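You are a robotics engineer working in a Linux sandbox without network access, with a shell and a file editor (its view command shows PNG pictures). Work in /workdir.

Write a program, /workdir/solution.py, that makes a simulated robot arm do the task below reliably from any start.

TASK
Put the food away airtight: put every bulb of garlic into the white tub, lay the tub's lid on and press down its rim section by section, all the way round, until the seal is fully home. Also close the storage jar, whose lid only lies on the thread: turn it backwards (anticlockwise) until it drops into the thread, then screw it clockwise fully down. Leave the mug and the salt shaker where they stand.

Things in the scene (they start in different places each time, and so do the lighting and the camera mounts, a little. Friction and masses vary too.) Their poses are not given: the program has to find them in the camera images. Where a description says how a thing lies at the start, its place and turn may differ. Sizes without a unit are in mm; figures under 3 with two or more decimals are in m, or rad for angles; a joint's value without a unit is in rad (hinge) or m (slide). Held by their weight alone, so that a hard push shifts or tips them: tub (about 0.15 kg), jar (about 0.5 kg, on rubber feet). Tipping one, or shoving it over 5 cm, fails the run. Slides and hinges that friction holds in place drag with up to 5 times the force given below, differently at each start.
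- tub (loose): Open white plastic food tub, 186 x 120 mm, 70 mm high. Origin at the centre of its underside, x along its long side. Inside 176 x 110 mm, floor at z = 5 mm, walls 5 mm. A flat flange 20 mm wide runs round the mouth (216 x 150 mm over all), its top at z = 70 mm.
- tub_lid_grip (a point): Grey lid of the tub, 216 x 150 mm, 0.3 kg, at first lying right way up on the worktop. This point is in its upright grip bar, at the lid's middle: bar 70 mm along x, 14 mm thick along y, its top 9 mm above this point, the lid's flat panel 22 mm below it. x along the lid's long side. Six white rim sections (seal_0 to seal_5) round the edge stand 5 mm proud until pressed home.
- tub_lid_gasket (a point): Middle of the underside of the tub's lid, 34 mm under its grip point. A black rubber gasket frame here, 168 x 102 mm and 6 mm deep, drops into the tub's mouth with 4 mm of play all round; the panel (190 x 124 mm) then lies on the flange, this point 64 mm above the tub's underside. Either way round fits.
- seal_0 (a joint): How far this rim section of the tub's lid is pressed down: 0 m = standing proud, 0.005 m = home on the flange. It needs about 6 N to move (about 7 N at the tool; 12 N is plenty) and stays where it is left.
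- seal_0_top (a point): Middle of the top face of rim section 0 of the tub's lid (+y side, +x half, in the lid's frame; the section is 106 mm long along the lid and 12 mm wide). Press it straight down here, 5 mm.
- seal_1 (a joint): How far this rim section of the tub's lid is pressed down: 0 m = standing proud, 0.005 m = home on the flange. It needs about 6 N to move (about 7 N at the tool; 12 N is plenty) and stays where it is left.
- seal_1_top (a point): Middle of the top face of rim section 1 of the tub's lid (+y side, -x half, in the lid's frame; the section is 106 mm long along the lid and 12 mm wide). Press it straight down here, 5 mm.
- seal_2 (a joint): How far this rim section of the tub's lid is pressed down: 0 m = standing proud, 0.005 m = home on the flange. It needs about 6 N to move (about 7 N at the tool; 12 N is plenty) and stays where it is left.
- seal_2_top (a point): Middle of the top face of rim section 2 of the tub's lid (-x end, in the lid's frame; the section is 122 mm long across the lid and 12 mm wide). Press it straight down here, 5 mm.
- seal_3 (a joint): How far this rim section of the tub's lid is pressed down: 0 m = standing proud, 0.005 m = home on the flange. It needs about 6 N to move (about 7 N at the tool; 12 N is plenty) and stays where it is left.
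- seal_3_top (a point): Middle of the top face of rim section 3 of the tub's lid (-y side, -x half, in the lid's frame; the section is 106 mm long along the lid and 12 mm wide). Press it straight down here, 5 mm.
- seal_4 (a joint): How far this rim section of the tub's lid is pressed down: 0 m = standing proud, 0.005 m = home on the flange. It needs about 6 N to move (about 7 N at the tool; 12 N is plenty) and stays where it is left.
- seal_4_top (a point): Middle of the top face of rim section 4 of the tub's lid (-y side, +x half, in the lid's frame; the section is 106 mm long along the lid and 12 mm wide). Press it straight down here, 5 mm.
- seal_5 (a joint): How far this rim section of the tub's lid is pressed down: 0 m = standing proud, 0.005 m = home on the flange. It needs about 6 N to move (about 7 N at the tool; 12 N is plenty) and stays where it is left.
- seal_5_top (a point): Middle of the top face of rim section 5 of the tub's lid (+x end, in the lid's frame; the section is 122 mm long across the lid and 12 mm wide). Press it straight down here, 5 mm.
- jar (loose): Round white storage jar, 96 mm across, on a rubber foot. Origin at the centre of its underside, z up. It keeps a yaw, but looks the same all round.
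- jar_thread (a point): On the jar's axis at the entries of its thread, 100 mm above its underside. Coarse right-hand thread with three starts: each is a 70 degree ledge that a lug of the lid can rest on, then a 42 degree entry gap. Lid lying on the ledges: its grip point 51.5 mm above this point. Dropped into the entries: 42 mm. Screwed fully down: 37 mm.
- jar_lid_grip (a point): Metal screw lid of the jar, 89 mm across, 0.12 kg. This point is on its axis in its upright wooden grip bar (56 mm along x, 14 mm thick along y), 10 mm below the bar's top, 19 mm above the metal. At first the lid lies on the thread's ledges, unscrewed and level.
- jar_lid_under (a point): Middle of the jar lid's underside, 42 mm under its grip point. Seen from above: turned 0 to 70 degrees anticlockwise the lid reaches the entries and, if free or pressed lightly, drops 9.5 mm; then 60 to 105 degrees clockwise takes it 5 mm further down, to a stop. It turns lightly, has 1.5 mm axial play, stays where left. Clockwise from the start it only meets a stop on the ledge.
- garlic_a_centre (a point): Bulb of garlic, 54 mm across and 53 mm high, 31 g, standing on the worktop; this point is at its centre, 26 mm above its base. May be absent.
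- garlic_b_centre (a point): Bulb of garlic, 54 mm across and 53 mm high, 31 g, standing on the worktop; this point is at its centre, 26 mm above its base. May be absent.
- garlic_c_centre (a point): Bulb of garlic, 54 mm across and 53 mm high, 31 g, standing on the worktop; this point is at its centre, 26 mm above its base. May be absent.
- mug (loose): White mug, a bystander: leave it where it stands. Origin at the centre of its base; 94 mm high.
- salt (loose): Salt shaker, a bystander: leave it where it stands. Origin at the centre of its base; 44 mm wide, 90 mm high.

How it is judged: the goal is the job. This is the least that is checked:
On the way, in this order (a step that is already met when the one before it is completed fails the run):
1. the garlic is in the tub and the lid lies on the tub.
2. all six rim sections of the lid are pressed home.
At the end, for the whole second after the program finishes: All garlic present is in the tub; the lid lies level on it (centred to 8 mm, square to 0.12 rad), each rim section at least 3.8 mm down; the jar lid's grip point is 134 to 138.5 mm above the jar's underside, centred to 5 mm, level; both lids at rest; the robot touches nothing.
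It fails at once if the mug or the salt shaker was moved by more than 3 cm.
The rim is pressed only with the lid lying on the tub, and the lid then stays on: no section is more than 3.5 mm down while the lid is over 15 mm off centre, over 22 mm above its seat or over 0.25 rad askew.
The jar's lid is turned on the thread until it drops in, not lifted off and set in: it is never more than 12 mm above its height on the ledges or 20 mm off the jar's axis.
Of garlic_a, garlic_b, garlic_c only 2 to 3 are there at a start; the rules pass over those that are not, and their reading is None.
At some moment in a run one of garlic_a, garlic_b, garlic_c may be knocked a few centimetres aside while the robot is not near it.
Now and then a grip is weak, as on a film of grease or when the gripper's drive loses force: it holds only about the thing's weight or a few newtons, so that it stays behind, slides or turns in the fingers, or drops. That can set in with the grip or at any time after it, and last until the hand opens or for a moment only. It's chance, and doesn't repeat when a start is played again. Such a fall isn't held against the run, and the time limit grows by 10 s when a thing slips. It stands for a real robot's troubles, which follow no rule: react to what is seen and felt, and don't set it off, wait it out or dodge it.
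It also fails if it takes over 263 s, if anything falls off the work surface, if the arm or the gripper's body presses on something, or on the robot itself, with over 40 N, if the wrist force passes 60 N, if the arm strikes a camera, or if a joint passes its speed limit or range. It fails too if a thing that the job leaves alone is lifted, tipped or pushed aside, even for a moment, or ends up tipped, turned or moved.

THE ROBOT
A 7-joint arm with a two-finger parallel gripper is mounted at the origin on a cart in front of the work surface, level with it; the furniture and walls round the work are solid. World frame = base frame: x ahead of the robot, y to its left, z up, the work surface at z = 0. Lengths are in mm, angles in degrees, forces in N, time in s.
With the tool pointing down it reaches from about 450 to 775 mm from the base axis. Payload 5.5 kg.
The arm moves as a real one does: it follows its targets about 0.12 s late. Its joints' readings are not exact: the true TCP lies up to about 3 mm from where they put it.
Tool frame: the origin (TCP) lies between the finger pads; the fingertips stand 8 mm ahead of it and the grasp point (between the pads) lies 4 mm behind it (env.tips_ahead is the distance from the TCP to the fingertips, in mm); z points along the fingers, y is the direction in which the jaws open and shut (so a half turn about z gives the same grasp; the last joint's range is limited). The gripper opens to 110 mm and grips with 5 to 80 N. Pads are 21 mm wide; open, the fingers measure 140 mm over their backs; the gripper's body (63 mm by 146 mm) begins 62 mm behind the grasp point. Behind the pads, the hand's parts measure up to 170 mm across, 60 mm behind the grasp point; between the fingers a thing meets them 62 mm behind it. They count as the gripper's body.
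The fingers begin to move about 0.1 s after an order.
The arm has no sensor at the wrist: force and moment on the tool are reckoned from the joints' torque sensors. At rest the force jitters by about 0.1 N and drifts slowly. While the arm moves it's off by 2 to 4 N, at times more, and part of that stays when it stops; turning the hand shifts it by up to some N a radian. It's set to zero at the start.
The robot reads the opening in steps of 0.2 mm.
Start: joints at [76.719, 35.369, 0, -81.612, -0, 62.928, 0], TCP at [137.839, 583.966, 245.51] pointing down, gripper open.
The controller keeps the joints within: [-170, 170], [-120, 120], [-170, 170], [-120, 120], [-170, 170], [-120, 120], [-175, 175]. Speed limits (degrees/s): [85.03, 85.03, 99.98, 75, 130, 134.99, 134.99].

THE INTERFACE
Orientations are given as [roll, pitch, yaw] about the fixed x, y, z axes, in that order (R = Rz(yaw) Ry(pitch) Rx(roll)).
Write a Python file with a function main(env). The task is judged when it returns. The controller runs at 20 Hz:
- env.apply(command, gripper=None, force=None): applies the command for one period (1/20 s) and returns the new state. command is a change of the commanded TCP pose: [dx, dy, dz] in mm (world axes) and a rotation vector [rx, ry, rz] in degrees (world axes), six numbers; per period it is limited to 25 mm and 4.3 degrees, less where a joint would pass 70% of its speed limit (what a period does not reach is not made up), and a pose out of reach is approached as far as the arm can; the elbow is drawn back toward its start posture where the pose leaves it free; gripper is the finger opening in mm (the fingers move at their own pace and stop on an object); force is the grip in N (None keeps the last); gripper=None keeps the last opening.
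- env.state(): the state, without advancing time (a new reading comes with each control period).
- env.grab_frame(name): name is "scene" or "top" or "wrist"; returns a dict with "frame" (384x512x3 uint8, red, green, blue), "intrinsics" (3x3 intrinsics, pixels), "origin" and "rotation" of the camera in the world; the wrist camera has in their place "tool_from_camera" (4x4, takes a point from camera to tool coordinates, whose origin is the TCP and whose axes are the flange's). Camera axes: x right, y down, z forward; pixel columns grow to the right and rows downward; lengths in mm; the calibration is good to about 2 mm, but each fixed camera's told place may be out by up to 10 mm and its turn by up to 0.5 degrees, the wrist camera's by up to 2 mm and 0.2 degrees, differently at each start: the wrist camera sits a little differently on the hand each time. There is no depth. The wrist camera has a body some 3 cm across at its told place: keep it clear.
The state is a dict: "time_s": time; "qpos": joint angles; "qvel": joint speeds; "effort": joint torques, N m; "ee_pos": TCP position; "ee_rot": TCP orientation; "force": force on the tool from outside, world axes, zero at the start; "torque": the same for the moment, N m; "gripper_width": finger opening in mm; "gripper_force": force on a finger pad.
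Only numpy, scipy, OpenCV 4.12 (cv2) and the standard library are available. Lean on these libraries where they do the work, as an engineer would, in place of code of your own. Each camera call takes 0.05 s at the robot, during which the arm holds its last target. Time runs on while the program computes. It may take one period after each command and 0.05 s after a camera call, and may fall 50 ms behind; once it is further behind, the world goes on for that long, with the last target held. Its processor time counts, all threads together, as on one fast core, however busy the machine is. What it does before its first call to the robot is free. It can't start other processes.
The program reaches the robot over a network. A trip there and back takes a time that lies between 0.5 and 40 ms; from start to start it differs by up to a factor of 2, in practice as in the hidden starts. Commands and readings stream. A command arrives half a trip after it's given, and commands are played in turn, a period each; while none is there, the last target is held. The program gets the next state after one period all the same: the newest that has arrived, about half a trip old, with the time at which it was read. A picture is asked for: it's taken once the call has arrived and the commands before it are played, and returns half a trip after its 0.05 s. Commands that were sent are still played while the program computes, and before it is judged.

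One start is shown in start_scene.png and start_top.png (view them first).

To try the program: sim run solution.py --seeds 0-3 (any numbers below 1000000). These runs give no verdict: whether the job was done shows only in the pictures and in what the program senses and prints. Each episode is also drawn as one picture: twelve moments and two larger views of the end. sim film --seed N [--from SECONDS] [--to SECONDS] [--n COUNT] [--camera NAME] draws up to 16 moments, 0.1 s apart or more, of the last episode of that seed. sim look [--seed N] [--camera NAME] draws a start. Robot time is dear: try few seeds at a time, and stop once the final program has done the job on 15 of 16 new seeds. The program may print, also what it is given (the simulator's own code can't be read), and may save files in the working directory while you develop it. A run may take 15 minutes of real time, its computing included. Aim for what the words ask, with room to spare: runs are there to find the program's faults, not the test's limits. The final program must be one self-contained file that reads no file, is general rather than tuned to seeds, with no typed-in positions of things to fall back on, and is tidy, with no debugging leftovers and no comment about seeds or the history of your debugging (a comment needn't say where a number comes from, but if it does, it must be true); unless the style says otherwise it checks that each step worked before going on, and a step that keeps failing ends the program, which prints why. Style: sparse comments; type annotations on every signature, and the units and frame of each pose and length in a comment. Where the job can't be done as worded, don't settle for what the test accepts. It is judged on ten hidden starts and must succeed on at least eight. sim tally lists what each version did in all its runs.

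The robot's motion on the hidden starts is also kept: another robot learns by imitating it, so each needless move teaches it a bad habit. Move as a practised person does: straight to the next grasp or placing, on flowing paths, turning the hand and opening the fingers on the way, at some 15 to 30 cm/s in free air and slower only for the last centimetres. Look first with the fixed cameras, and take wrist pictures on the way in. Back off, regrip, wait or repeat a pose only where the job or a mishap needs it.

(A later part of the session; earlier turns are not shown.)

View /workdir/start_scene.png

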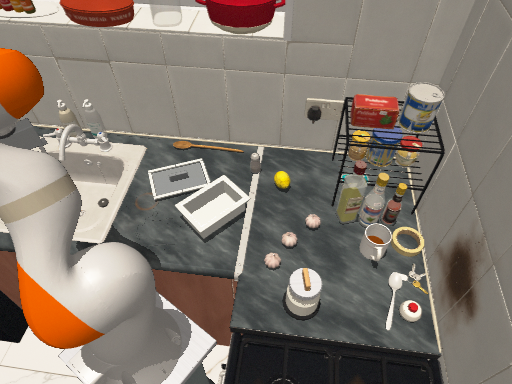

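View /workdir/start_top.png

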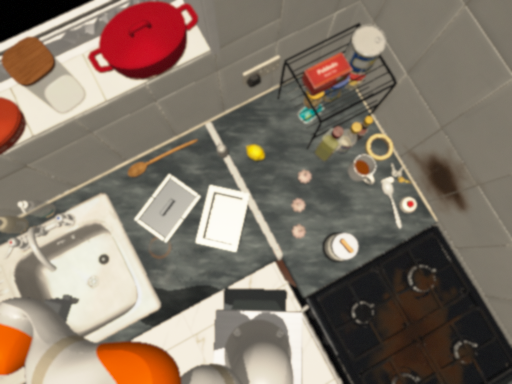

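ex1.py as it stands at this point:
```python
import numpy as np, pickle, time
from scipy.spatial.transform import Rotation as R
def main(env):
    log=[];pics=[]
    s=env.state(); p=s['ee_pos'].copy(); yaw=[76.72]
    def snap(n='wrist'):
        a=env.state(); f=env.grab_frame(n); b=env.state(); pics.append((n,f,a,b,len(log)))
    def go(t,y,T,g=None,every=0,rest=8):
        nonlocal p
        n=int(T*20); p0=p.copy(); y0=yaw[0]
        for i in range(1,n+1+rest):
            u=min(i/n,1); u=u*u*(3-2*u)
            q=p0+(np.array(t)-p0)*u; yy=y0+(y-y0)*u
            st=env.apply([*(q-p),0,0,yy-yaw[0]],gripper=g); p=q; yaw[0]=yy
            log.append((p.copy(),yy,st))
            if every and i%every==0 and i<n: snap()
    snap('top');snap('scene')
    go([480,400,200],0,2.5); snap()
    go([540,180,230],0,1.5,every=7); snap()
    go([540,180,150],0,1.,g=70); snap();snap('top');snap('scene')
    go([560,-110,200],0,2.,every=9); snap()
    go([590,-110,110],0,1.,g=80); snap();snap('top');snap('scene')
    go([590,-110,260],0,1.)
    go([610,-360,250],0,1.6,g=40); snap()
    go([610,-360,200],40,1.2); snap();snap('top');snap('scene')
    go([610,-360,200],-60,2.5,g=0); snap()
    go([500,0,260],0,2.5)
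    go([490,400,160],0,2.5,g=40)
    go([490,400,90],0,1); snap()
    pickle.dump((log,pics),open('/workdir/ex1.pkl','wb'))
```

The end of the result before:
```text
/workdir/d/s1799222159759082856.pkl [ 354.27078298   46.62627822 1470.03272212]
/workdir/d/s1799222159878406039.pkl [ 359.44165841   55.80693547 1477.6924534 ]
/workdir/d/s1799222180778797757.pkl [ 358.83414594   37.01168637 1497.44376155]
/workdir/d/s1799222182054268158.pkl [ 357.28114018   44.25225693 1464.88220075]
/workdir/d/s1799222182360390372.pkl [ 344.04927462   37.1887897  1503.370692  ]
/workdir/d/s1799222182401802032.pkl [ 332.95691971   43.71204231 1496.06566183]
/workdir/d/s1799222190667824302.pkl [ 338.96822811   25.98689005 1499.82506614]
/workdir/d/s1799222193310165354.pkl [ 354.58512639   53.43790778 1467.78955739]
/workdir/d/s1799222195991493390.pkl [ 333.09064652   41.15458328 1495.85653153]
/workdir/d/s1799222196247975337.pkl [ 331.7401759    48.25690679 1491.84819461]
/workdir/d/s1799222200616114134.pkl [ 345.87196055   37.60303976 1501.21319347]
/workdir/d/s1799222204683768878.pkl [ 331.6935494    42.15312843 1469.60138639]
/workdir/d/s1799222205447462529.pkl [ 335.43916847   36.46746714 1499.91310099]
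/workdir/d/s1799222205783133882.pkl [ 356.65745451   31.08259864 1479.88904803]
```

```bash
cd /workdir; time sim run ex1.py --seeds 2; ls pics; cat > v3.py <<'E'
import pickle,cv2,numpy as np
log,pics=pickle.load(open('ex1.pkl','rb'))
ims=[]
for n,f,a,b,i in pics:
    print(n,i,round(a['time_s'],3),round(b['time_s'],3),a['ee_pos'].round(1),b['ee_pos'].round(1), round(log[min(i,len(log)-1)][2]['time_s'],3), f.keys())
    if n=='wrist': ims.append(f['frame'][:,:,::-1])
while len(ims)%3: ims.append(ims[0]*0)
cv2.imwrite('pics/o.png',np.vstack([np.hstack(ims[i:i+3]) for i in range(0,len(ims),3)]))
np.set_printoptions(suppress=True,linewidth=200)
for p,y,s in log[::3]:
    print(round(s['time_s'],3),p.round(1),round(y,1),(s['ee_pos']-p).round(1),s['ee_rot'].round(2),s['force'].round(1),s['torque'].round(2),s['gripper_width'],round(s['qpos'][6],1))
E
python3 v3.py
```

View /workdir/pics/o.png

```text
seed 2: ran (27.94 s)
  peaks (forces smoothed over 0.04 s; joint_speed as a share of its limit): {'wrist_N': 3.73, 'joint_speed': 0.41}
seed 2 drawn, picture: /workdir/pics/film_15_2.png
1 run
film_15_2.png
m_scene0.png
m_scene1.png
m_scene2.png
m_top0.png
m_top1.png
m_top2.png
m_wrist0.png
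m_wrist1.png
m_wrist2.png
o.png
top 0 0.0 0.058 [137.8 584.  245.5] [137.8 584.  245.5] 0.167 dict_keys(['frame', 'intrinsics', 'origin', 'rotation'])
scene 0 0.058 0.117 [137.8 584.  245.5] [137.8 584.  245.5] 0.167 dict_keys(['frame', 'intrinsics', 'origin', 'rotation'])
wrist 58 3.017 3.075 [480. 400. 200.] [480. 400. 200.] 3.125 dict_keys(['frame', 'intrinsics', 'tool_from_camera'])
wrist 65 3.425 3.483 [484.2 384.7 202.1] [486.1 377.6 203. ] 3.533 dict_keys(['frame', 'intrinsics', 'tool_from_camera'])
wrist 72 3.833 3.9 [500.5 325.4 210.2] [504.3 311.8 212. ] 3.95 dict_keys(['frame', 'intrinsics', 'tool_from_camera'])
wrist 79 4.25 4.317 [521.  250.3 220.4] [524.5 237.4 222.2] 4.367 dict_keys(['frame', 'intrinsics', 'tool_from_camera'])
wrist 86 4.667 4.733 [536.6 192.9 228.3] [538.2 186.9 229.1] 4.783 dict_keys(['frame', 'intrinsics', 'tool_from_camera'])
wrist 96 5.233 5.3 [540. 180. 230.] [540. 180. 230.] 5.35 dict_keys(['frame', 'intrinsics', 'tool_from_camera'])
wrist 124 6.7 6.767 [540. 180. 150.] [540. 180. 150.] 6.933 dict_keys(['frame', 'intrinsics', 'tool_from_camera'])
top 124 6.767 6.825 [540. 180. 150.] [540. 180. 150.] 6.933 dict_keys(['frame', 'intrinsics', 'origin', 'rotation'])
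scene 124 6.825 6.883 [540. 180. 150.] [540. 180. 150.] 6.933 dict_keys(['frame', 'intrinsics', 'origin', 'rotation'])
wrist 133 7.333 7.392 [541.5 157.8 153.8] [542.1 150.4 155.1] 7.442 dict_keys(['frame', 'intrinsics', 'tool_from_camera'])
wrist 142 7.842 7.9 [547.   80.8 167.1] [547.8  68.9 169.2] 7.95 dict_keys(['frame', 'intrinsics', 'tool_from_camera'])
wrist 151 8.35 8.408 [553.6 -15.  183.6] [554.4 -26.5 185.6] 8.458 dict_keys(['frame', 'intrinsics', 'tool_from_camera'])
wrist 160 8.858 8.925 [558.7 -90.2 196.6] [559.2 -97.  197.7] 8.975 dict_keys(['frame', 'intrinsics', 'tool_from_camera'])
wrist 172 9.525 9.592 [ 560. -110.  200.] [ 560. -110.  200.] 9.642 dict_keys(['frame', 'intrinsics', 'tool_from_camera'])
wrist 200 10.992 11.058 [ 590. -110.  110.] [ 590. -110.  110.] 11.225 dict_keys(['frame', 'intrinsics', 'tool_from_camera'])
top 200 11.058 11.117 [ 590. -110.  110.] [ 590. -110.  110.] 11.225 dict_keys(['frame', 'intrinsics', 'origin', 'rotation'])
scene 200 11.117 11.175 [ 590. -110.  110.] [ 590. -110.  110.] 11.225 dict_keys(['frame', 'intrinsics', 'origin', 'rotation'])
wrist 268 14.575 14.633 [ 610. -360.  250.] [ 610. -360.  250.] 14.683 dict_keys(['frame', 'intrinsics', 'tool_from_camera'])
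wrist 300 16.233 16.292 [ 610. -360.  200.] [ 610. -360.  200.] 16.458 dict_keys(['frame', 'intrinsics', 'tool_from_camera'])
top 300 16.292 16.35 [ 610. -360.  200.] [ 610. -360.  200.] 16.458 dict_keys(['frame', 'intrinsics', 'origin', 'rotation'])
scene 300 16.35 16.408 [ 610. -360.  200.] [ 610. -360.  200.] 16.458 dict_keys(['frame', 'intrinsics', 'origin', 'rotation'])
wrist 358 19.308 19.375 [ 610. -360.  200.] [ 610. -360.  200.] 19.425 dict_keys(['frame', 'intrinsics', 'tool_from_camera'])
wrist 502 26.575 26.642 [490. 400.  90.] [490. 400.  90.] 26.575 dict_keys(['frame', 'intrinsics', 'tool_from_camera'])
0.167 [138.2 583.7 245.5] 76.6 [-0.4  0.2  0.1] [ 180.      0.09 -103.28] [-0.1  0.1  0.1] [0.   0.01 0.01] 110.594 0.0
0.317 [144.1 580.6 244.7] 75.3 [-4.6  2.4  0.6] [ 180.      0.09 -103.67] [-0.4  0.5 -0.4] [ 0.    0.01 -0.01] 110.594 0.2
0.467 [156.1 574.2 243.1] 72.6 [-9.2  5.   1.2] [ 180.      0.09 -105.31] [-0.7  0.5  0.5] [0.01 0.07 0.  ] 110.594 0.8
0.617 [173.4 564.8 240.8] 68.7 [-13.3   7.2   1.8] [ 180.      0.09 -108.29] [ 1.   1.  -0.6] [-0.03  0.07 -0.09] 110.594 2.1
0.767 [195.2 553.1 237.9] 63.9 [-16.7   9.    2.2] [ 180.      0.09 -112.41] [-1.2 -0.8 -0.3] [ 0.05 -0.01  0.08] 110.594 3.7
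0.917 [220.5 539.5 234.5] 58.2 [-19.3  10.5   2.6] [ 180.      0.09 -117.48] [-1.1 -0.9 -0.3] [ 0.03 -0.02  0.08] 110.594 5.8
1.067 [248.5 524.5 230.8] 51.9 [-21.3  11.6   2.8] [ 180.      0.09 -123.3 ] [-1.8 -1.1  0.8] [ 0.09 -0.02  0.15] 110.594 8.1
1.217 [278.3 508.5 226.8] 45.2 [-22.7  12.4   3. ] [ 180.      0.09 -129.67] [-0.9 -0.   0.4] [ 0.02 -0.    0.04] 110.594 10.6
1.367 [308.9 492.  222.8] 38.4 [-23.4  12.8   3.1] [ 180.      0.09 -136.39] [-0.3 -1.1 -0.3] [ 0.03 -0.02  0.05] 110.594 13.2
1.517 [339.6 475.5 218.7] 31.5 [-23.4  12.8   3.1] [ 180.      0.09 -143.26] [-0.5 -0.8  1. ] [0.11 0.01 0.08] 110.594 16.0
1.667 [369.3 459.5 214.7] 24.8 [-22.7  12.4   3. ] [ 180.      0.09 -150.08] [-2.6 -1.9 -0.1] [ 0.06 -0.11  0.24] 110.594 18.7
1.817 [397.3 444.5 211. ] 18.5 [-21.3  11.7   2.9] [ 180.      0.09 -156.66] [-1.4 -1.4 -2.1] [-0.11 -0.13  0.16] 110.594 21.5
1.967 [422.6 430.8 207.6] 12.9 [-19.3  10.5   2.6] [ 180.      0.09 -162.8 ] [-1.3 -1.1  0.7] [ 0.09 -0.09  0.14] 110.594 24.3
2.117 [444.4 419.1 204.7] 8.0 [-16.6   9.    2.2] [-180.      0.09 -168.29] [-2.3 -1.6 -0.1] [ 0.03 -0.15  0.22] 110.594 26.8
2.267 [461.8 409.8 202.4] 4.1 [-13.2   7.2   1.8] [-180.      0.09 -172.94] [-1.6 -1.3  0.1] [ 0.04 -0.12  0.18] 110.594 29.2
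2.417 [473.8 403.3 200.8] 1.4 [-9.1  4.9  1.2] [-180.      0.09 -176.55] [-1.1 -1.9  0.4] [ 0.09 -0.11  0.12] 110.594 31.1
2.567 [479.6 400.2 200.1] 0.1 [-4.4  2.3  0.6] [-180.      0.09 -178.91] [-1.7 -1.2 -0.9] [-0.06 -0.16  0.19] 110.594 32.6
2.717 [480. 400. 200.] 0.0 [-0.5  0.2  0.1] [-180.      0.09 -179.87] [-1.5 -2.5  1.5] [ 0.21 -0.12  0.12] 110.594 33.4
2.867 [480. 400. 200.] 0.0 [-0.  0. -0.] [-180.      0.09 -179.99] [-1.7 -1.7  1.1] [ 0.14 -0.08  0.1 ] 110.594 33.8
3.017 [480. 400. 200.] 0.0 [ 0. -0. -0.] [-180.      0.09  180.  ] [-1.5 -1.6  0.5] [ 0.12 -0.07  0.11] 110.594 34.1
3.225 [481.7 393.8 200.8] 0.0 [-1.4  5.1 -0.7] [ 180.      0.09 -179.98] [-1.7 -0.6  0.8] [ 0.19 -0.05  0.1 ] 110.594 34.4
3.375 [486.2 377.1 203.1] 0.0 [-3.5 12.8 -1.8] [ 180.      0.09 -179.98] [-1.  -0.2  0.2] [ 0.14 -0.02  0.03] 110.594 33.8
3.583 [493.  352.5 206.5] 0.0 [-4.4 16.2 -2.2] [ 179.99    0.09 -180.  ] [-2.1  0.8  1.4] [ 0.35 -0.02  0.08] 110.594 32.2
3.733 [501.1 322.6 210.6] 0.0 [-6.1 22.7 -3.1] [ 180.      0.09 -179.98] [-2.7 -0.2 -0.3] [ 0.04 -0.08  0.17] 110.594 30.2
3.95 [510. 290. 215.] 0.0 [-3.9 15.2 -2. ] [-179.98    0.1   179.94] [-1.7 -2.   0.3] [-0.03 -0.13  0.17] 110.594 26.6
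4.1 [518.9 257.4 219.4] 0.0 [-6.5 24.3 -3.3] [ 179.99    0.09 -179.98] [-1.2 -1.1 -0.4] [ 0.08 -0.04  0.07] 110.594 24.4
4.25 [527.  227.5 223.5] 0.0 [-6.  22.8 -3.1] [-180.      0.09  180.  ] [-0.7 -1.2 -0.3] [-0.01 -0.04  0.06] 110.594 21.4
4.467 [533.8 202.9 226.9] 0.0 [-4.6 17.2 -2.3] [ 179.99    0.09 -179.99] [-1.8  0.2 -0.4] [ 0.05 -0.05  0.11] 110.594 18.4
4.617 [538.3 186.2 229.2] 0.0 [-3.3 12.6 -1.7] [-180.      0.09  179.99] [-0.9 -1.7 -0.2] [-0.05 -0.07  0.1 ] 110.594 16.4
4.833 [540. 180. 230.] 0.0 [-0.7  2.9 -0.4] [-180.      0.1   179.98] [-0.9 -0.9 -0.3] [-0.   -0.05  0.09] 110.594 14.9
4.983 [540. 180. 230.] 0.0 [-0.   0.2 -0. ] [-180.      0.09  179.99] [-1.1 -1.5 -0.3] [ 0.04 -0.05  0.08] 110.594 14.8
5.133 [540. 180. 230.] 0.0 [ 0.  0. -0.] [180.     0.09 180.  ] [-1.1 -1.  -0.3] [ 0.01 -0.05  0.09] 110.594 15.0
5.35 [540.  180.  229.4] 0.0 [ 0.  -0.   0.6] [180.     0.09 180.  ] [-1.3 -0.9  0.1] [ 0.02 -0.04  0.09] 110.594 15.2
5.5 [540.  180.  221.7] 0.0 [0.1 0.  6. ] [180.    0.1 180. ] [-1.9 -1.4  1.3] [ 0.09 -0.08  0.14] 87.604 15.3
5.65 [540.  180.  207.5] 0.0 [ 0.1  0.  10.8] [180.     0.11 180.  ] [-1.7 -1.2  1.3] [ 0.12 -0.08  0.12] 70.664 15.4
5.8 [540. 180. 190.] 0.0 [ 0.1  0.  13.3] [180.    0.1 180. ] [-2.4 -1.6  1.5] [ 0.15 -0.11  0.19] 69.938 15.5
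5.95 [540.  180.  172.5] 0.0 [ 0.1  0.  13.3] [-180.      0.09  180.  ] [-1.4 -0.9 -0. ] [ 0.04 -0.06  0.09] 69.938 15.5
6.1 [540.  180.  158.3] 0.0 [ 0.   0.  10.8] [-180.      0.09  180.  ] [-1.6 -0.7 -0.6] [ 0.02 -0.08  0.12] 69.938 15.6
6.25 [540.  180.  150.6] 0.0 [-0.  -0.   5.8] [-179.99    0.08  180.  ] [-0.4 -2.2 -0.6] [ 0.09 -0.03  0.03] 69.938 15.6
6.4 [540. 180. 150.] 0.0 [-0.1 -0.   0.7] [-179.99    0.07  180.  ] [-1.4 -2.4 -0.5] [ 0.1  -0.05  0.06] 69.938 15.8
6.55 [540. 180. 150.] 0.0 [-0. -0.  0.] [-180.      0.09  180.  ] [-2.  -2.3 -0.2] [ 0.09 -0.09  0.15] 69.938 15.9
6.7 [540. 180. 150.] 0.0 [0. 0. 0.] [180.     0.09 180.  ] [-2.  -2.4 -0.1] [ 0.08 -0.08  0.14] 69.938 16.0
7.033 [540.3 175.4 150.8] 0.0 [-0.3  3.9 -0.7] [ 180.      0.09 -179.99] [-2.6 -1.4  0. ] [ 0.16 -0.11  0.17] 69.938 16.1
7.183 [541.2 162.4 153. ] 0.0 [-0.7 10.  -1.7] [ 179.99    0.09 -179.98] [-3.6  0.1  0.9] [ 0.15 -0.13  0.24] 69.938 15.5
7.333 [542.6 142.6 156.5] 0.0 [-1.  15.2 -2.6] [ 180.      0.09 -179.99] [-2.2  0.7 -1.8] [-0.07 -0.08  0.17] 69.938 14.1
7.542 [544.3 117.4 160.8] 0.0 [-1.3 18.3 -3.2] [ 179.99    0.08 -179.98] [-2.8 -0.5 -1.1] [ 0.11 -0.08  0.18] 69.938 12.0
7.692 [546.3  88.2 165.8] 0.0 [-1.4 22.2 -3.8] [ 180.      0.09 -179.99] [-2.3 -1.2 -1.2] [-0.02 -0.07  0.16] 69.938 9.5
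7.842 [548.5  56.7 171.3] 0.0 [-1.5 24.1 -4.1] [ 180.      0.09 -180.  ] [-1.9 -1.1 -0.5] [ 0.04 -0.05  0.11] 69.938 6.4
8.05 [550.7  24.1 176.9] 0.0 [-1.5 23.4 -4. ] [ 179.99    0.09 -179.98] [-1.4  2.   0.2] [ 0.1  -0.05  0.1 ] 69.938 3.0
8.2 [553.   -7.9 182.4] 0.0 [-1.5 24.4 -4.2] [ 180.      0.09 -179.99] [-1.4 -0.4 -0.9] [-0.08 -0.05  0.12] 69.938 -0.2
8.35 [555.  -38.  187.6] 0.0 [-1.4 23.  -4. ] [-180.      0.09  180.  ] [-2.2 -1.1  0.4] [ 0.02 -0.1   0.18] 69.938 -3.5
8.558 [556.9 -64.7 192.2] 0.0 [-1.2 18.9 -3.2] [ 179.99    0.09 -179.99] [-3.1 -0.2 -1.2] [ 0.01 -0.12  0.23] 69.938 -6.7
8.708 [558.4 -86.5 195.9] 0.0 [-1.  16.5 -2.8] [-180.      0.09  180.  ] [-2.4 -1.8 -1.4] [-0.09 -0.1   0.19] 69.938 -9.1
8.858 [ 559.4 -101.9  198.6] 0.0 [-0.7 11.7 -2. ] [-180.      0.1   179.99] [-1.5 -1.3  0.5] [ 0.01 -0.08  0.11] 69.938 -11.0
9.075 [ 560.  -109.5  199.9] 0.0 [-0.3  4.9 -0.9] [180.     0.09 180.  ] [-2.4 -0.  -0.1] [-0.05 -0.1   0.18] 69.938 -12.4
9.225 [ 560. -110.  200.] 0.0 [-0.   0.6 -0.1] [-180.      0.09  179.99] [-2.1 -2.8 -0.9] [-0.01 -0.09  0.16] 69.938 -12.8
9.375 [ 560. -110.  200.] 0.0 [ 0.  0. -0.] [-180.      0.09  180.  ] [-2.2 -1.9 -0.7] [ 0.02 -0.1   0.14] 69.938 -12.8
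9.525 [ 560. -110.  200.] 0.0 [ 0. -0. -0.] [180.     0.09 180.  ] [-2.4 -2.2 -0.6] [ 0.03 -0.1   0.15] 69.938 -12.7
9.742 [ 561.8 -110.   194.5] 0.0 [-1.4 -0.   4.5] [-180.     0.1  180. ] [-2.2 -1.9  0.3] [ 0.04 -0.06  0.13] 75.02000000000001 -12.6
9.892 [ 566.5 -110.   180.6] 0.0 [-3.4 -0.  10.7] [-179.99    0.11  180.  ] [-2.8 -2.3 -0.7] [-0.01 -0.07  0.17] 79.86 -12.5
10.042 [ 572.8 -110.   161.7] 0.0 [-4.7 -0.  14.4] [-180.     0.1  180. ] [-2.5 -0.9  1.2] [ 0.09 -0.1   0.16] 80.102 -12.4
10.192 [ 579.4 -110.   141.7] 0.0 [-5.  -0.  15.3] [-180.      0.09  180.  ] [-1.8 -2.1  0. ] [ 0.07 -0.08  0.13] 80.102 -12.2
10.342 [ 585.3 -110.   124.1] 0.0 [-4.4 -0.  13.4] [-180.      0.09 -180.  ] [-2.2 -0.6 -0. ] [ 0.01 -0.12  0.17] 80.102 -12.1
10.492 [ 589.2 -110.   112.5] 0.0 [-2.9  0.   8.7] [180.     0.08 180.  ] [-3.1 -2.8 -1.4] [ 0.04 -0.16  0.23] 80.102 -11.9
10.642 [ 590. -110.  110.] 0.0 [-0.8  0.   1.9] [ 180.      0.07 -180.  ] [-1.  -1.6 -0.9] [ 0.06 -0.08  0.09] 80.102 -11.8
10.792 [ 590. -110.  110.] 0.0 [-0.1  0.   0.1] [180.     0.08 180.  ] [-0.9 -1.2  0.2] [ 0.07 -0.05  0.07] 80.102 -11.7
10.942 [ 590. -110.  110.] 0.0 [-0. -0.  0.] [-180.      0.09  180.  ] [-1.  -1.5  0.1] [ 0.07 -0.05  0.06] 80.102 -11.7
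11.275 [ 590.  -110.   114.2] 0.0 [-0.   0.  -3.9] [180.     0.08 180.  ] [-1.  -1.1  0. ] [ 0.1  -0.06  0.05] 80.102 -11.6
11.425 [ 590.  -110.   133.4] 0.0 [ -0.1   0.  -14.8] [179.99   0.06 180.  ] [-2.7 -1.6 -1.8] [ 0.03 -0.1   0.17] 80.102 -11.5
11.575 [ 590.  -110.   162.8] 0.0 [ -0.    0.  -22.4] [179.99   0.07 180.  ] [-2.  -0.5 -2.8] [-0.14 -0.07  0.16] 80.102 -11.4
11.725 [ 590.  -110.   196.2] 0.0 [  0.1  -0.  -25.4] [180.     0.08 180.  ] [-1.3 -1.3 -0.3] [ 0.03 -0.05  0.08] 80.102 -11.4
11.875 [ 590.  -110.   227.6] 0.0 [  0.2  -0.  -23.8] [ 180.      0.09 -180.  ] [-1.9 -2.   0.7] [ 0.09 -0.09  0.15] 80.102 -11.3
12.025 [ 590.  -110.   250.9] 0.0 [  0.2  -0.  -17.6] [-180.      0.11  180.  ] [-0.7 -2.3 -0.3] [-0.02 -0.03  0.05] 80.102 -11.2
12.175 [ 590. -110.  260.] 0.0 [ 0.2 -0.  -6.7] [-179.99    0.12  180.  ] [-1.6 -1.   0.5] [-0.06 -0.07  0.11] 80.102 -11.1
12.325 [ 590. -110.  260.] 0.0 [ 0.1 -0.  -0.5] [-180.      0.11  180.  ] [-1.3 -2.2 -0.4] [ 0.03 -0.05  0.08] 80.102 -11.1
12.475 [ 590. -110.  260.] 0.0 [ 0. -0. -0.] [-180.      0.09  180.  ] [-1.3 -2.  -0.6] [ 0.02 -0.05  0.07] 80.102 -11.1
12.625 [ 590.1 -110.7  260. ] 0.0 [-0.   0.7  0. ] [-180.      0.09  180.  ] [-1.1 -1.8 -0.6] [ 0.05 -0.05  0.08] 80.102 -11.0
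12.775 [ 590.9 -120.7  259.6] 0.0 [-0.6  7.8  0.3] [ 180.      0.09 -179.99] [-1.7  0.6 -0.2] [ 0.08 -0.05  0.12] 57.112 -11.3
12.925 [ 592.5 -140.7  258.8] 0.0 [-1.1 15.3  0.6] [ 179.99    0.09 -179.98] [-2.  -1.3  0.4] [ 0.17 -0.08  0.12] 40.656 -12.5
13.075 [ 594.6 -168.   257.7] 0.0 [-1.5 21.   0.9] [ 179.99    0.09 -179.98] [-1.6 -1.2  0.1] [ 0.1  -0.07  0.12] 39.93 -14.5
13.225 [ 597.2 -200.3  256.4] 0.0 [-1.8 24.7  1. ] [ 180.      0.09 -179.99] [-2.4 -0.1 -0.2] [ 0.04 -0.1   0.17] 39.93 -17.1
13.375 [ 600. -235.  255.] 0.0 [-1.9 26.6  1.1] [ 180.      0.09 -180.  ] [-1.9 -1.9  0.2] [ 0.12 -0.09  0.14] 39.93 -19.9
13.525 [ 602.8 -269.7  253.6] 0.0 [-1.9 26.6  1.1] [-180.      0.09  180.  ] [-1.9 -0.6 -0. ] [-0.   -0.09  0.14] 39.93 -22.8
13.675 [ 605.4 -302.   252.3] 0.0 [-1.7 24.7  1. ] [-180.      0.09  179.99] [-0.6 -1.4 -0.1] [-0.   -0.03  0.04] 39.93 -25.4
13.825 [ 607.5 -329.3  251.2] 0.0 [-1.5 20.8  0.9] [-180.      0.09  179.99] [-0.8 -2.6 -0.3] [ 0.01 -0.05  0.04] 39.93 -27.7
13.975 [ 609.1 -349.3  250.4] 0.0 [-1.1 15.1  0.6] [-179.99    0.09  179.99] [-2.1 -1.2 -1. ] [-0.11 -0.09  0.15] 39.93 -29.5
14.125 [ 609.9 -359.3  250. ] 0.0 [-0.6  7.5  0.3] [-179.99    0.09  179.98] [-1.5 -1.3 -0.4] [-0.1  -0.08  0.13] 39.93 -30.7
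14.275 [ 610. -360.  250.] 0.0 [-0.1  0.9 -0. ] [-180.      0.09  179.98] [-1.6 -1.8 -1.2] [-0.1  -0.07  0.12] 39.93 -31.1
14.425 [ 610. -360.  250.] 0.0 [-0.  0. -0.] [-180.      0.09  179.99] [-1.5 -0.4 -0.4] [-0.03 -0.06  0.11] 39.93 -31.1
14.575 [ 610. -360.  250.] 0.0 [ 0. -0. -0.] [-180.      0.09  180.  ] [-1.5 -0.5 -0.3] [-0.03 -0.06  0.12] 39.93 -31.1
14.783 [ 610.  -360.   247.9] 1.7 [ 0.  -0.   1.8] [-180.      0.1  -179.68] [-2.2 -0.3 -0.3] [-0.04 -0.09  0.17] 39.93 -31.4
14.933 [ 610.  -360.   242.2] 6.2 [ 0.  -0.   4.3] [-179.99    0.1  -177.16] [-1.6 -0.9 -0.3] [-0.   -0.08  0.12] 39.93 -33.7
15.083 [ 610.  -360.   234.2] 12.7 [ 0.  -0.   6.1] [-179.99    0.09 -172.19] [-2.7 -0.5  0.2] [ 0.   -0.12  0.2 ] 39.93 -38.3
15.233 [ 610. -360.  225.] 20.0 [ 0. -0.  7.] [-180.      0.09 -165.58] [ 0.3 -2.3  1.3] [0.17 0.02 0.01] 39.93 -44.4
15.383 [ 610.  -360.   215.8] 27.3 [ 0. -0.  7.] [-180.      0.09 -158.25] [ 0.  -1.4  1.4] [0.17 0.03 0.01] 39.93 -51.2
15.533 [ 610.  -360.   207.8] 33.8 [-0.  -0.   6.1] [ 180.      0.09 -151.14] [-2.  -1.3  0.5] [ 0.08 -0.07  0.17] 39.93 -57.8
15.683 [ 610.  -360.   202.1] 38.3 [-0.  -0.   4.3] [ 179.99    0.09 -145.18] [ 0.2 -2.1 -0. ] [0.1  0.01 0.08] 39.93 -63.3
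15.833 [ 610. -360.  200.] 40.0 [-0.   0.   1.6] [ 179.99    0.09 -141.32] [-1.1 -0.1 -0.5] [-0.02 -0.05  0.07] 39.93 -67.0
15.983 [ 610. -360.  200.] 40.0 [-0.   0.   0.1] [ 179.99    0.09 -140.13] [-1.  -0.2  1.4] [0.1  0.01 0.08] 39.93 -68.2
16.133 [ 610. -360.  200.] 40.0 [0. 0. 0.] [ 180.      0.09 -140.01] [-1.3 -0.4  1.8] [0.12 0.02 0.11] 39.93 -68.5
16.458 [ 610. -360.  200.] 39.9 [ 0. -0.  0.] [-180.      0.09 -140.  ] [-1.3 -0.3  1.7] [0.12 0.03 0.09] 39.93 -68.7
16.608 [ 610. -360.  200.] 38.2 [ 0. -0. -0.] [ 180.      0.09 -140.52] [-1.7  0.   1.8] [0.11 0.01 0.1 ] 17.182 -68.3
16.758 [ 610. -360.  200.] 34.7 [ 0. -0. -0.] [ 180.      0.09 -142.67] [-1.5 -2.6  0.1] [ 0.1  -0.05  0.2 ] 0.726 -66.4
16.908 [ 610. -360.  200.] 29.6 [ 0. -0. -0.] [ 180.      0.09 -146.55] [-1.  -2.5  1.2] [ 0.16 -0.02  0.18] 0.484 -62.9
17.058 [ 610. -360.  200.] 23.2 [ 0. -0. -0.] [ 180.      0.09 -151.92] [-1.1 -1.8 -0.2] [ 0.05 -0.07  0.15] 0.484 -58.1
17.208 [ 610. -360.  200.] 15.8 [-0.  0. -0.] [ 180.      0.09 -158.52] [-1.7 -0.9 -0.4] [-0.   -0.09  0.15] 0.484 -52.0
17.358 [ 610. -360.  200.] 7.7 [ 0.  0. -0.] [ 180.      0.09 -166.1 ] [-2.1 -1.5  1. ] [ 0.12 -0.08  0.17] 0.484 -45.1
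17.508 [ 610. -360.  200.] -1.0 [-0.  0. -0.] [ 180.      0.09 -174.4 ] [-1.  -1.7 -0.3] [ 0.03 -0.04  0.09] 0.484 -37.5
17.658 [ 610. -360.  200.] -10.0 [ 0.  0. -0.] [180.     0.09 176.84] [-1.8 -1.5  0.7] [ 0.12 -0.08  0.12] 0.484 -29.3
17.808 [ 610. -360.  200.] -19.0 [-0.  0. -0.] [180.     0.09 167.89] [-3.3 -1.1  0.6] [ 0.06 -0.16  0.22] 0.484 -21.0
17.958 [ 610. -360.  200.] -27.7 [ 0.  0. -0.] [180.     0.09 159.  ] [-2.4 -1.4  0.8] [ 0.11 -0.13  0.1 ] 0.484 -12.7
18.108 [ 610. -360.  200.] -35.8 [ 0.  0. -0.] [-180.      0.09  150.43] [-3.  -0.6  1. ] [ 0.08 -0.16  0.17] 0.484 -4.6
18.258 [ 610. -360.  200.] -43.2 [0. 0. 0.] [-180.      0.09  142.43] [-2.4  0.3  1.5] [ 0.05 -0.18  0.16] 0.484 2.9
18.408 [ 610. -360.  200.] -49.6 [0. 0. 0.] [180.     0.09 135.28] [-3.6 -0.2  0.4] [ 0.01 -0.17  0.17] 0.484 9.7
18.558 [ 610. -360.  200.] -54.7 [ 0.  0. -0.] [-180.      0.09  129.22] [-3.3 -0.2 -0.1] [ 0.   -0.12  0.14] 0.484 15.6
18.708 [ 610. -360.  200.] -58.2 [ 0.  0. -0.] [-180.      0.09  124.52] [-3.1 -0.7  0.6] [ 0.05 -0.16  0.05] 0.484 20.2
18.858 [ 610. -360.  200.] -59.9 [ 0.  0. -0.] [180.     0.09 121.43] [-2.9  0.6  0.9] [-0.   -0.18  0.13] 0.484 23.3
19.008 [ 610. -360.  200.] -60.0 [ 0.  0. -0.] [-180.      0.09  120.18] [-3.6  0.9  0.3] [-0.04 -0.18  0.19] 0.484 24.7
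19.158 [ 610. -360.  200.] -60.0 [ 0. -0.  0.] [-180.      0.09  120.01] [-3.7  1.   0.1] [-0.05 -0.17  0.18] 0.484 25.1
19.308 [ 610. -360.  200.] -60.0 [ 0.  0. -0.] [-180.      0.09  120.  ] [-3.5  1.   0.2] [-0.05 -0.17  0.18] 0.484 25.4
19.525 [ 608.9 -356.3  200.6] -59.4 [ 0.9 -3.1 -0.5] [-180.      0.09  120.11] [-3.5  0.1 -0.2] [-0.07 -0.16  0.16] 0.484 25.6
19.675 [ 605.6 -345.7  202.4] -57.6 [ 2.4 -8.1 -1.4] [-180.      0.09  121.04] [-3.5 -1.1 -1. ] [-0.07 -0.1   0.1 ] 0.484 25.2
19.825 [ 600.6 -329.2  205.1] -54.9 [  3.8 -12.7  -2.1] [-180.      0.09  123.03] [-2.3 -1.3 -0.7] [-0.04 -0.08  0.04] 0.484 24.2
19.975 [ 594.  -307.7  208.7] -51.3 [  5.1 -16.5  -2.7] [-180.      0.09  125.97] [-2.7 -1.1 -1.1] [-0.07 -0.05  0.09] 0.484 22.7
20.125 [ 586.2 -282.2  213. ] -47.0 [  6.1 -19.6  -3.2] [180.     0.09 129.7 ] [-2.8 -1.6 -0.7] [-0.01 -0.1   0.06] 0.484 20.9
20.275 [ 577.5 -253.6  217.7] -42.3 [  6.8 -21.9  -3.6] [180.     0.09 134.07] [-3.1 -1.5 -0.1] [ 0.02 -0.14  0.09] 0.484 18.8
20.425 [ 568.1 -222.8  222.9] -37.1 [  7.4 -23.5  -3.9] [179.99   0.09 138.92] [-2.5 -1.9 -0.1] [ 0.04 -0.1   0.04] 0.484 16.7
20.575 [ 558.3 -190.8  228.2] -31.8 [  7.7 -24.5  -4. ] [179.99   0.09 144.1 ] [-3.2 -2.4 -0.7] [ 0.05 -0.11  0.07] 0.484 14.5
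20.725 [ 548.4 -158.4  233.6] -26.4 [  7.8 -24.7  -4.1] [179.99   0.09 149.46] [-3.  -2.2 -0.1] [ 0.09 -0.15  0.1 ] 0.484 12.4
20.875 [ 538.7 -126.7  238.9] -21.1 [  7.6 -24.2  -4. ] [179.99   0.09 154.83] [-2.4 -1.6 -0.3] [ 0.06 -0.09  0.09] 0.484 10.5
21.025 [529.5 -96.5 243.9] -16.1 [  7.3 -22.9  -3.8] [179.99   0.09 160.05] [-1.7 -0.1 -0.7] [-0.03 -0.04  0.11] 0.484 8.8
21.175 [521.  -68.9 248.5] -11.5 [  6.7 -21.   -3.5] [179.99   0.09 164.99] [-3.2 -1.4 -0.1] [ 0.08 -0.12  0.16] 0.484 7.3
21.325 [513.6 -44.6 252.6] -7.4 [  5.8 -18.4  -3. ] [179.99   0.09 169.47] [-1.6 -1.1  0.1] [ 0.08 -0.05  0.06] 0.484 5.9
21.475 [507.5 -24.7 255.9] -4.1 [  4.8 -15.1  -2.5] [179.99   0.09 173.34] [-1.8 -2.   1.2] [ 0.21 -0.08  0.08] 0.484 4.8
21.625 [503.1 -10.1 258.3] -1.7 [  3.5 -11.1  -1.8] [180.     0.09 176.46] [-1.3 -2.   0.4] [ 0.17 -0.04  0.06] 0.484 4.0
21.775 [500.5  -1.7 259.7] -0.3 [ 2.  -6.3 -1. ] [180.     0.1  178.65] [-2.  -1.8 -0.3] [ 0.12 -0.06  0.11] 0.484 3.3
21.925 [500.   0. 260.] 0.0 [ 0.4 -1.3 -0.2] [180.     0.09 179.77] [-1.3 -2.5 -0. ] [ 0.17 -0.03  0.06] 0.484 3.0
22.075 [500.   0. 260.] 0.0 [ 0.  -0.1 -0. ] [180.     0.09 179.98] [-0.7 -3.9 -0.9] [ 0.1  -0.03  0.04] 0.484 2.8
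22.225 [500.   0. 260.] 0.0 [ 0. -0.  0.] [-180.      0.09  180.  ] [-0.7 -3.5 -0.5] [ 0.1  -0.03  0.05] 0.484 2.6
22.375 [500.    1.9 259.5] 0.0 [ 0.  -1.7  0.4] [-180.      0.09  180.  ] [-0.7 -4.2 -0.3] [ 0.1  -0.02  0.03] 0.484 2.5
22.525 [499.7  11.2 257.2] 0.0 [ 0.2 -7.2  1.8] [-180.      0.09  179.98] [-1.9 -4.2 -0.7] [ 0.02 -0.07  0.13] 34.122 2.9
22.675 [499.3  27.4 253.1] 0.0 [  0.4 -12.5   3.1] [-180.      0.1   179.98] [-2.1 -3.7 -0.2] [ 0.03 -0.11  0.15] 39.688 4.1
22.825 [498.8  49.6 247.6] 0.0 [  0.5 -16.9   4.2] [-180.      0.09  179.99] [-1.5 -2.5  0. ] [ 0.02 -0.08  0.12] 39.93 6.2
22.975 [498.1  76.5 240.9] 0.0 [  0.7 -20.7   5.2] [-180.      0.09  179.99] [-2.5 -2.1  0.6] [ 0.06 -0.11  0.19] 39.93 9.0
23.125 [497.3 107.3 233.2] 0.0 [  0.8 -23.6   5.9] [-180.      0.09  179.99] [-2.6 -3.1  0.5] [ 0.08 -0.11  0.17] 39.93 12.4
23.275 [496.5 140.8 224.8] 0.0 [  0.9 -25.7   6.4] [-180.      0.09  179.99] [-1.8 -2.2  0.1] [ 0.06 -0.08  0.12] 39.93 16.1
23.425 [495.6 176.1 216. ] 0.0 [  0.9 -27.    6.8] [-180.      0.09  179.99] [-2.  -3.3  1. ] [ 0.18 -0.09  0.13] 39.93 19.9
23.575 [494.7 212.  207. ] 0.0 [  1.  -27.5   6.9] [-180.      0.09  180.  ] [-2.4 -2.1 -0.1] [ 0.06 -0.11  0.18] 39.93 23.8
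23.725 [493.8 247.6 198.1] 0.0 [  1.  -27.3   6.9] [ 180.      0.09 -180.  ] [-2.2 -3.4 -0.2] [ 0.13 -0.08  0.12] 39.93 27.5
23.875 [493.  281.8 189.5] 0.0 [  0.9 -26.2   6.6] [ 180.      0.09 -180.  ] [-2.2 -2.4  1.6] [ 0.23 -0.1   0.16] 39.93 30.9
24.025 [492.2 313.6 181.6] 0.0 [  0.8 -24.3   6.1] [ 180.      0.09 -180.  ] [-2.5 -0.6  0.4] [ 0.1  -0.1   0.16] 39.93 34.0
24.175 [491.5 341.9 174.5] 0.0 [  0.7 -21.7   5.5] [ 180.      0.09 -179.99] [-1.5 -1.1  0.4] [ 0.12 -0.07  0.12] 39.93 36.5
24.325 [490.9 365.8 168.6] 0.0 [  0.6 -18.2   4.6] [ 180.      0.09 -179.99] [-1.7 -1.  -0.3] [ 0.08 -0.06  0.11] 39.93 38.6
24.475 [490.4 384.1 164. ] 0.0 [  0.4 -14.    3.5] [ 180.      0.09 -179.99] [-1.4 -1.6 -0.6] [ 0.09 -0.06  0.1 ] 39.93 40.2
24.625 [490.1 395.9 161. ] 0.0 [ 0.2 -8.9  2.2] [ 180.      0.09 -179.99] [-1.5 -2.3  0.6] [ 0.21 -0.07  0.09] 39.93 41.3
24.775 [490. 400. 160.] 0.0 [ 0.  -3.1  0.8] [ 180.      0.09 -179.99] [-2.8 -1.2  0. ] [ 0.14 -0.12  0.21] 39.93 41.8
24.925 [490. 400. 160.] 0.0 [-0.  -0.2  0. ] [ 180.      0.09 -179.99] [-1.6 -2.8  0.8] [ 0.18 -0.07  0.1 ] 39.93 41.9
25.075 [490. 400. 160.] 0.0 [-0. -0. -0.] [-180.      0.09 -180.  ] [-1.6 -3.1  0.5] [ 0.16 -0.08  0.11] 39.93 41.7
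25.225 [490.  400.  159.5] 0.0 [0.  0.  0.5] [180.     0.09 180.  ] [-1.7 -2.9  0.5] [ 0.14 -0.07  0.09] 39.93 41.6
25.375 [490.  400.  152.7] 0.0 [0.1 0.  5.3] [179.99   0.1  180.  ] [-2.2 -2.7  1.3] [ 0.16 -0.1   0.15] 39.93 41.5
25.525 [490.  400.  140.3] 0.0 [0.1 0.1 9.5] [179.99   0.1  180.  ] [-1.4 -2.5  2.7] [ 0.26 -0.07  0.1 ] 39.93 41.4
25.675 [490. 400. 125.] 0.0 [ 0.1  0.  11.6] [179.99   0.1  180.  ] [-1.7 -2.4  0.5] [ 0.12 -0.08  0.12] 39.93 41.3
25.825 [490.  400.  109.7] 0.0 [ 0.   0.  11.6] [180.     0.09 180.  ] [-1.5 -1.7  1. ] [ 0.16 -0.06  0.1 ] 39.93 41.2
25.975 [490.  400.   97.3] 0.0 [-0.   0.   9.4] [-180.      0.09  180.  ] [-1.4 -1.6  0.6] [ 0.13 -0.06  0.08] 39.93 41.2
26.125 [490.  400.   90.5] 0.0 [-0. -0.  5.] [-179.99    0.08  180.  ] [-1.1 -3.1 -0.6] [ 0.13 -0.04  0.06] 39.93 41.1
26.275 [490. 400.  90.] 0.0 [-0.1 -0.1  0.6] [-179.99    0.08  180.  ] [-2.4 -2.5 -0.6] [ 0.09 -0.08  0.15] 39.93 41.0
26.425 [490. 400.  90.] 0.0 [-0. -0.  0.] [-180.      0.09  180.  ] [-3.  -2.5 -0.5] [ 0.08 -0.13  0.2 ] 39.93 40.9
26.575 [490. 400.  90.] 0.0 [ 0. -0.  0.] [-180.      0.09  180.  ] [-2.7 -2.6 -0.6] [ 0.06 -0.12  0.21] 39.93 40.8

real	0m45.984s
user	0m0.030s
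sys	0m0.004s
```

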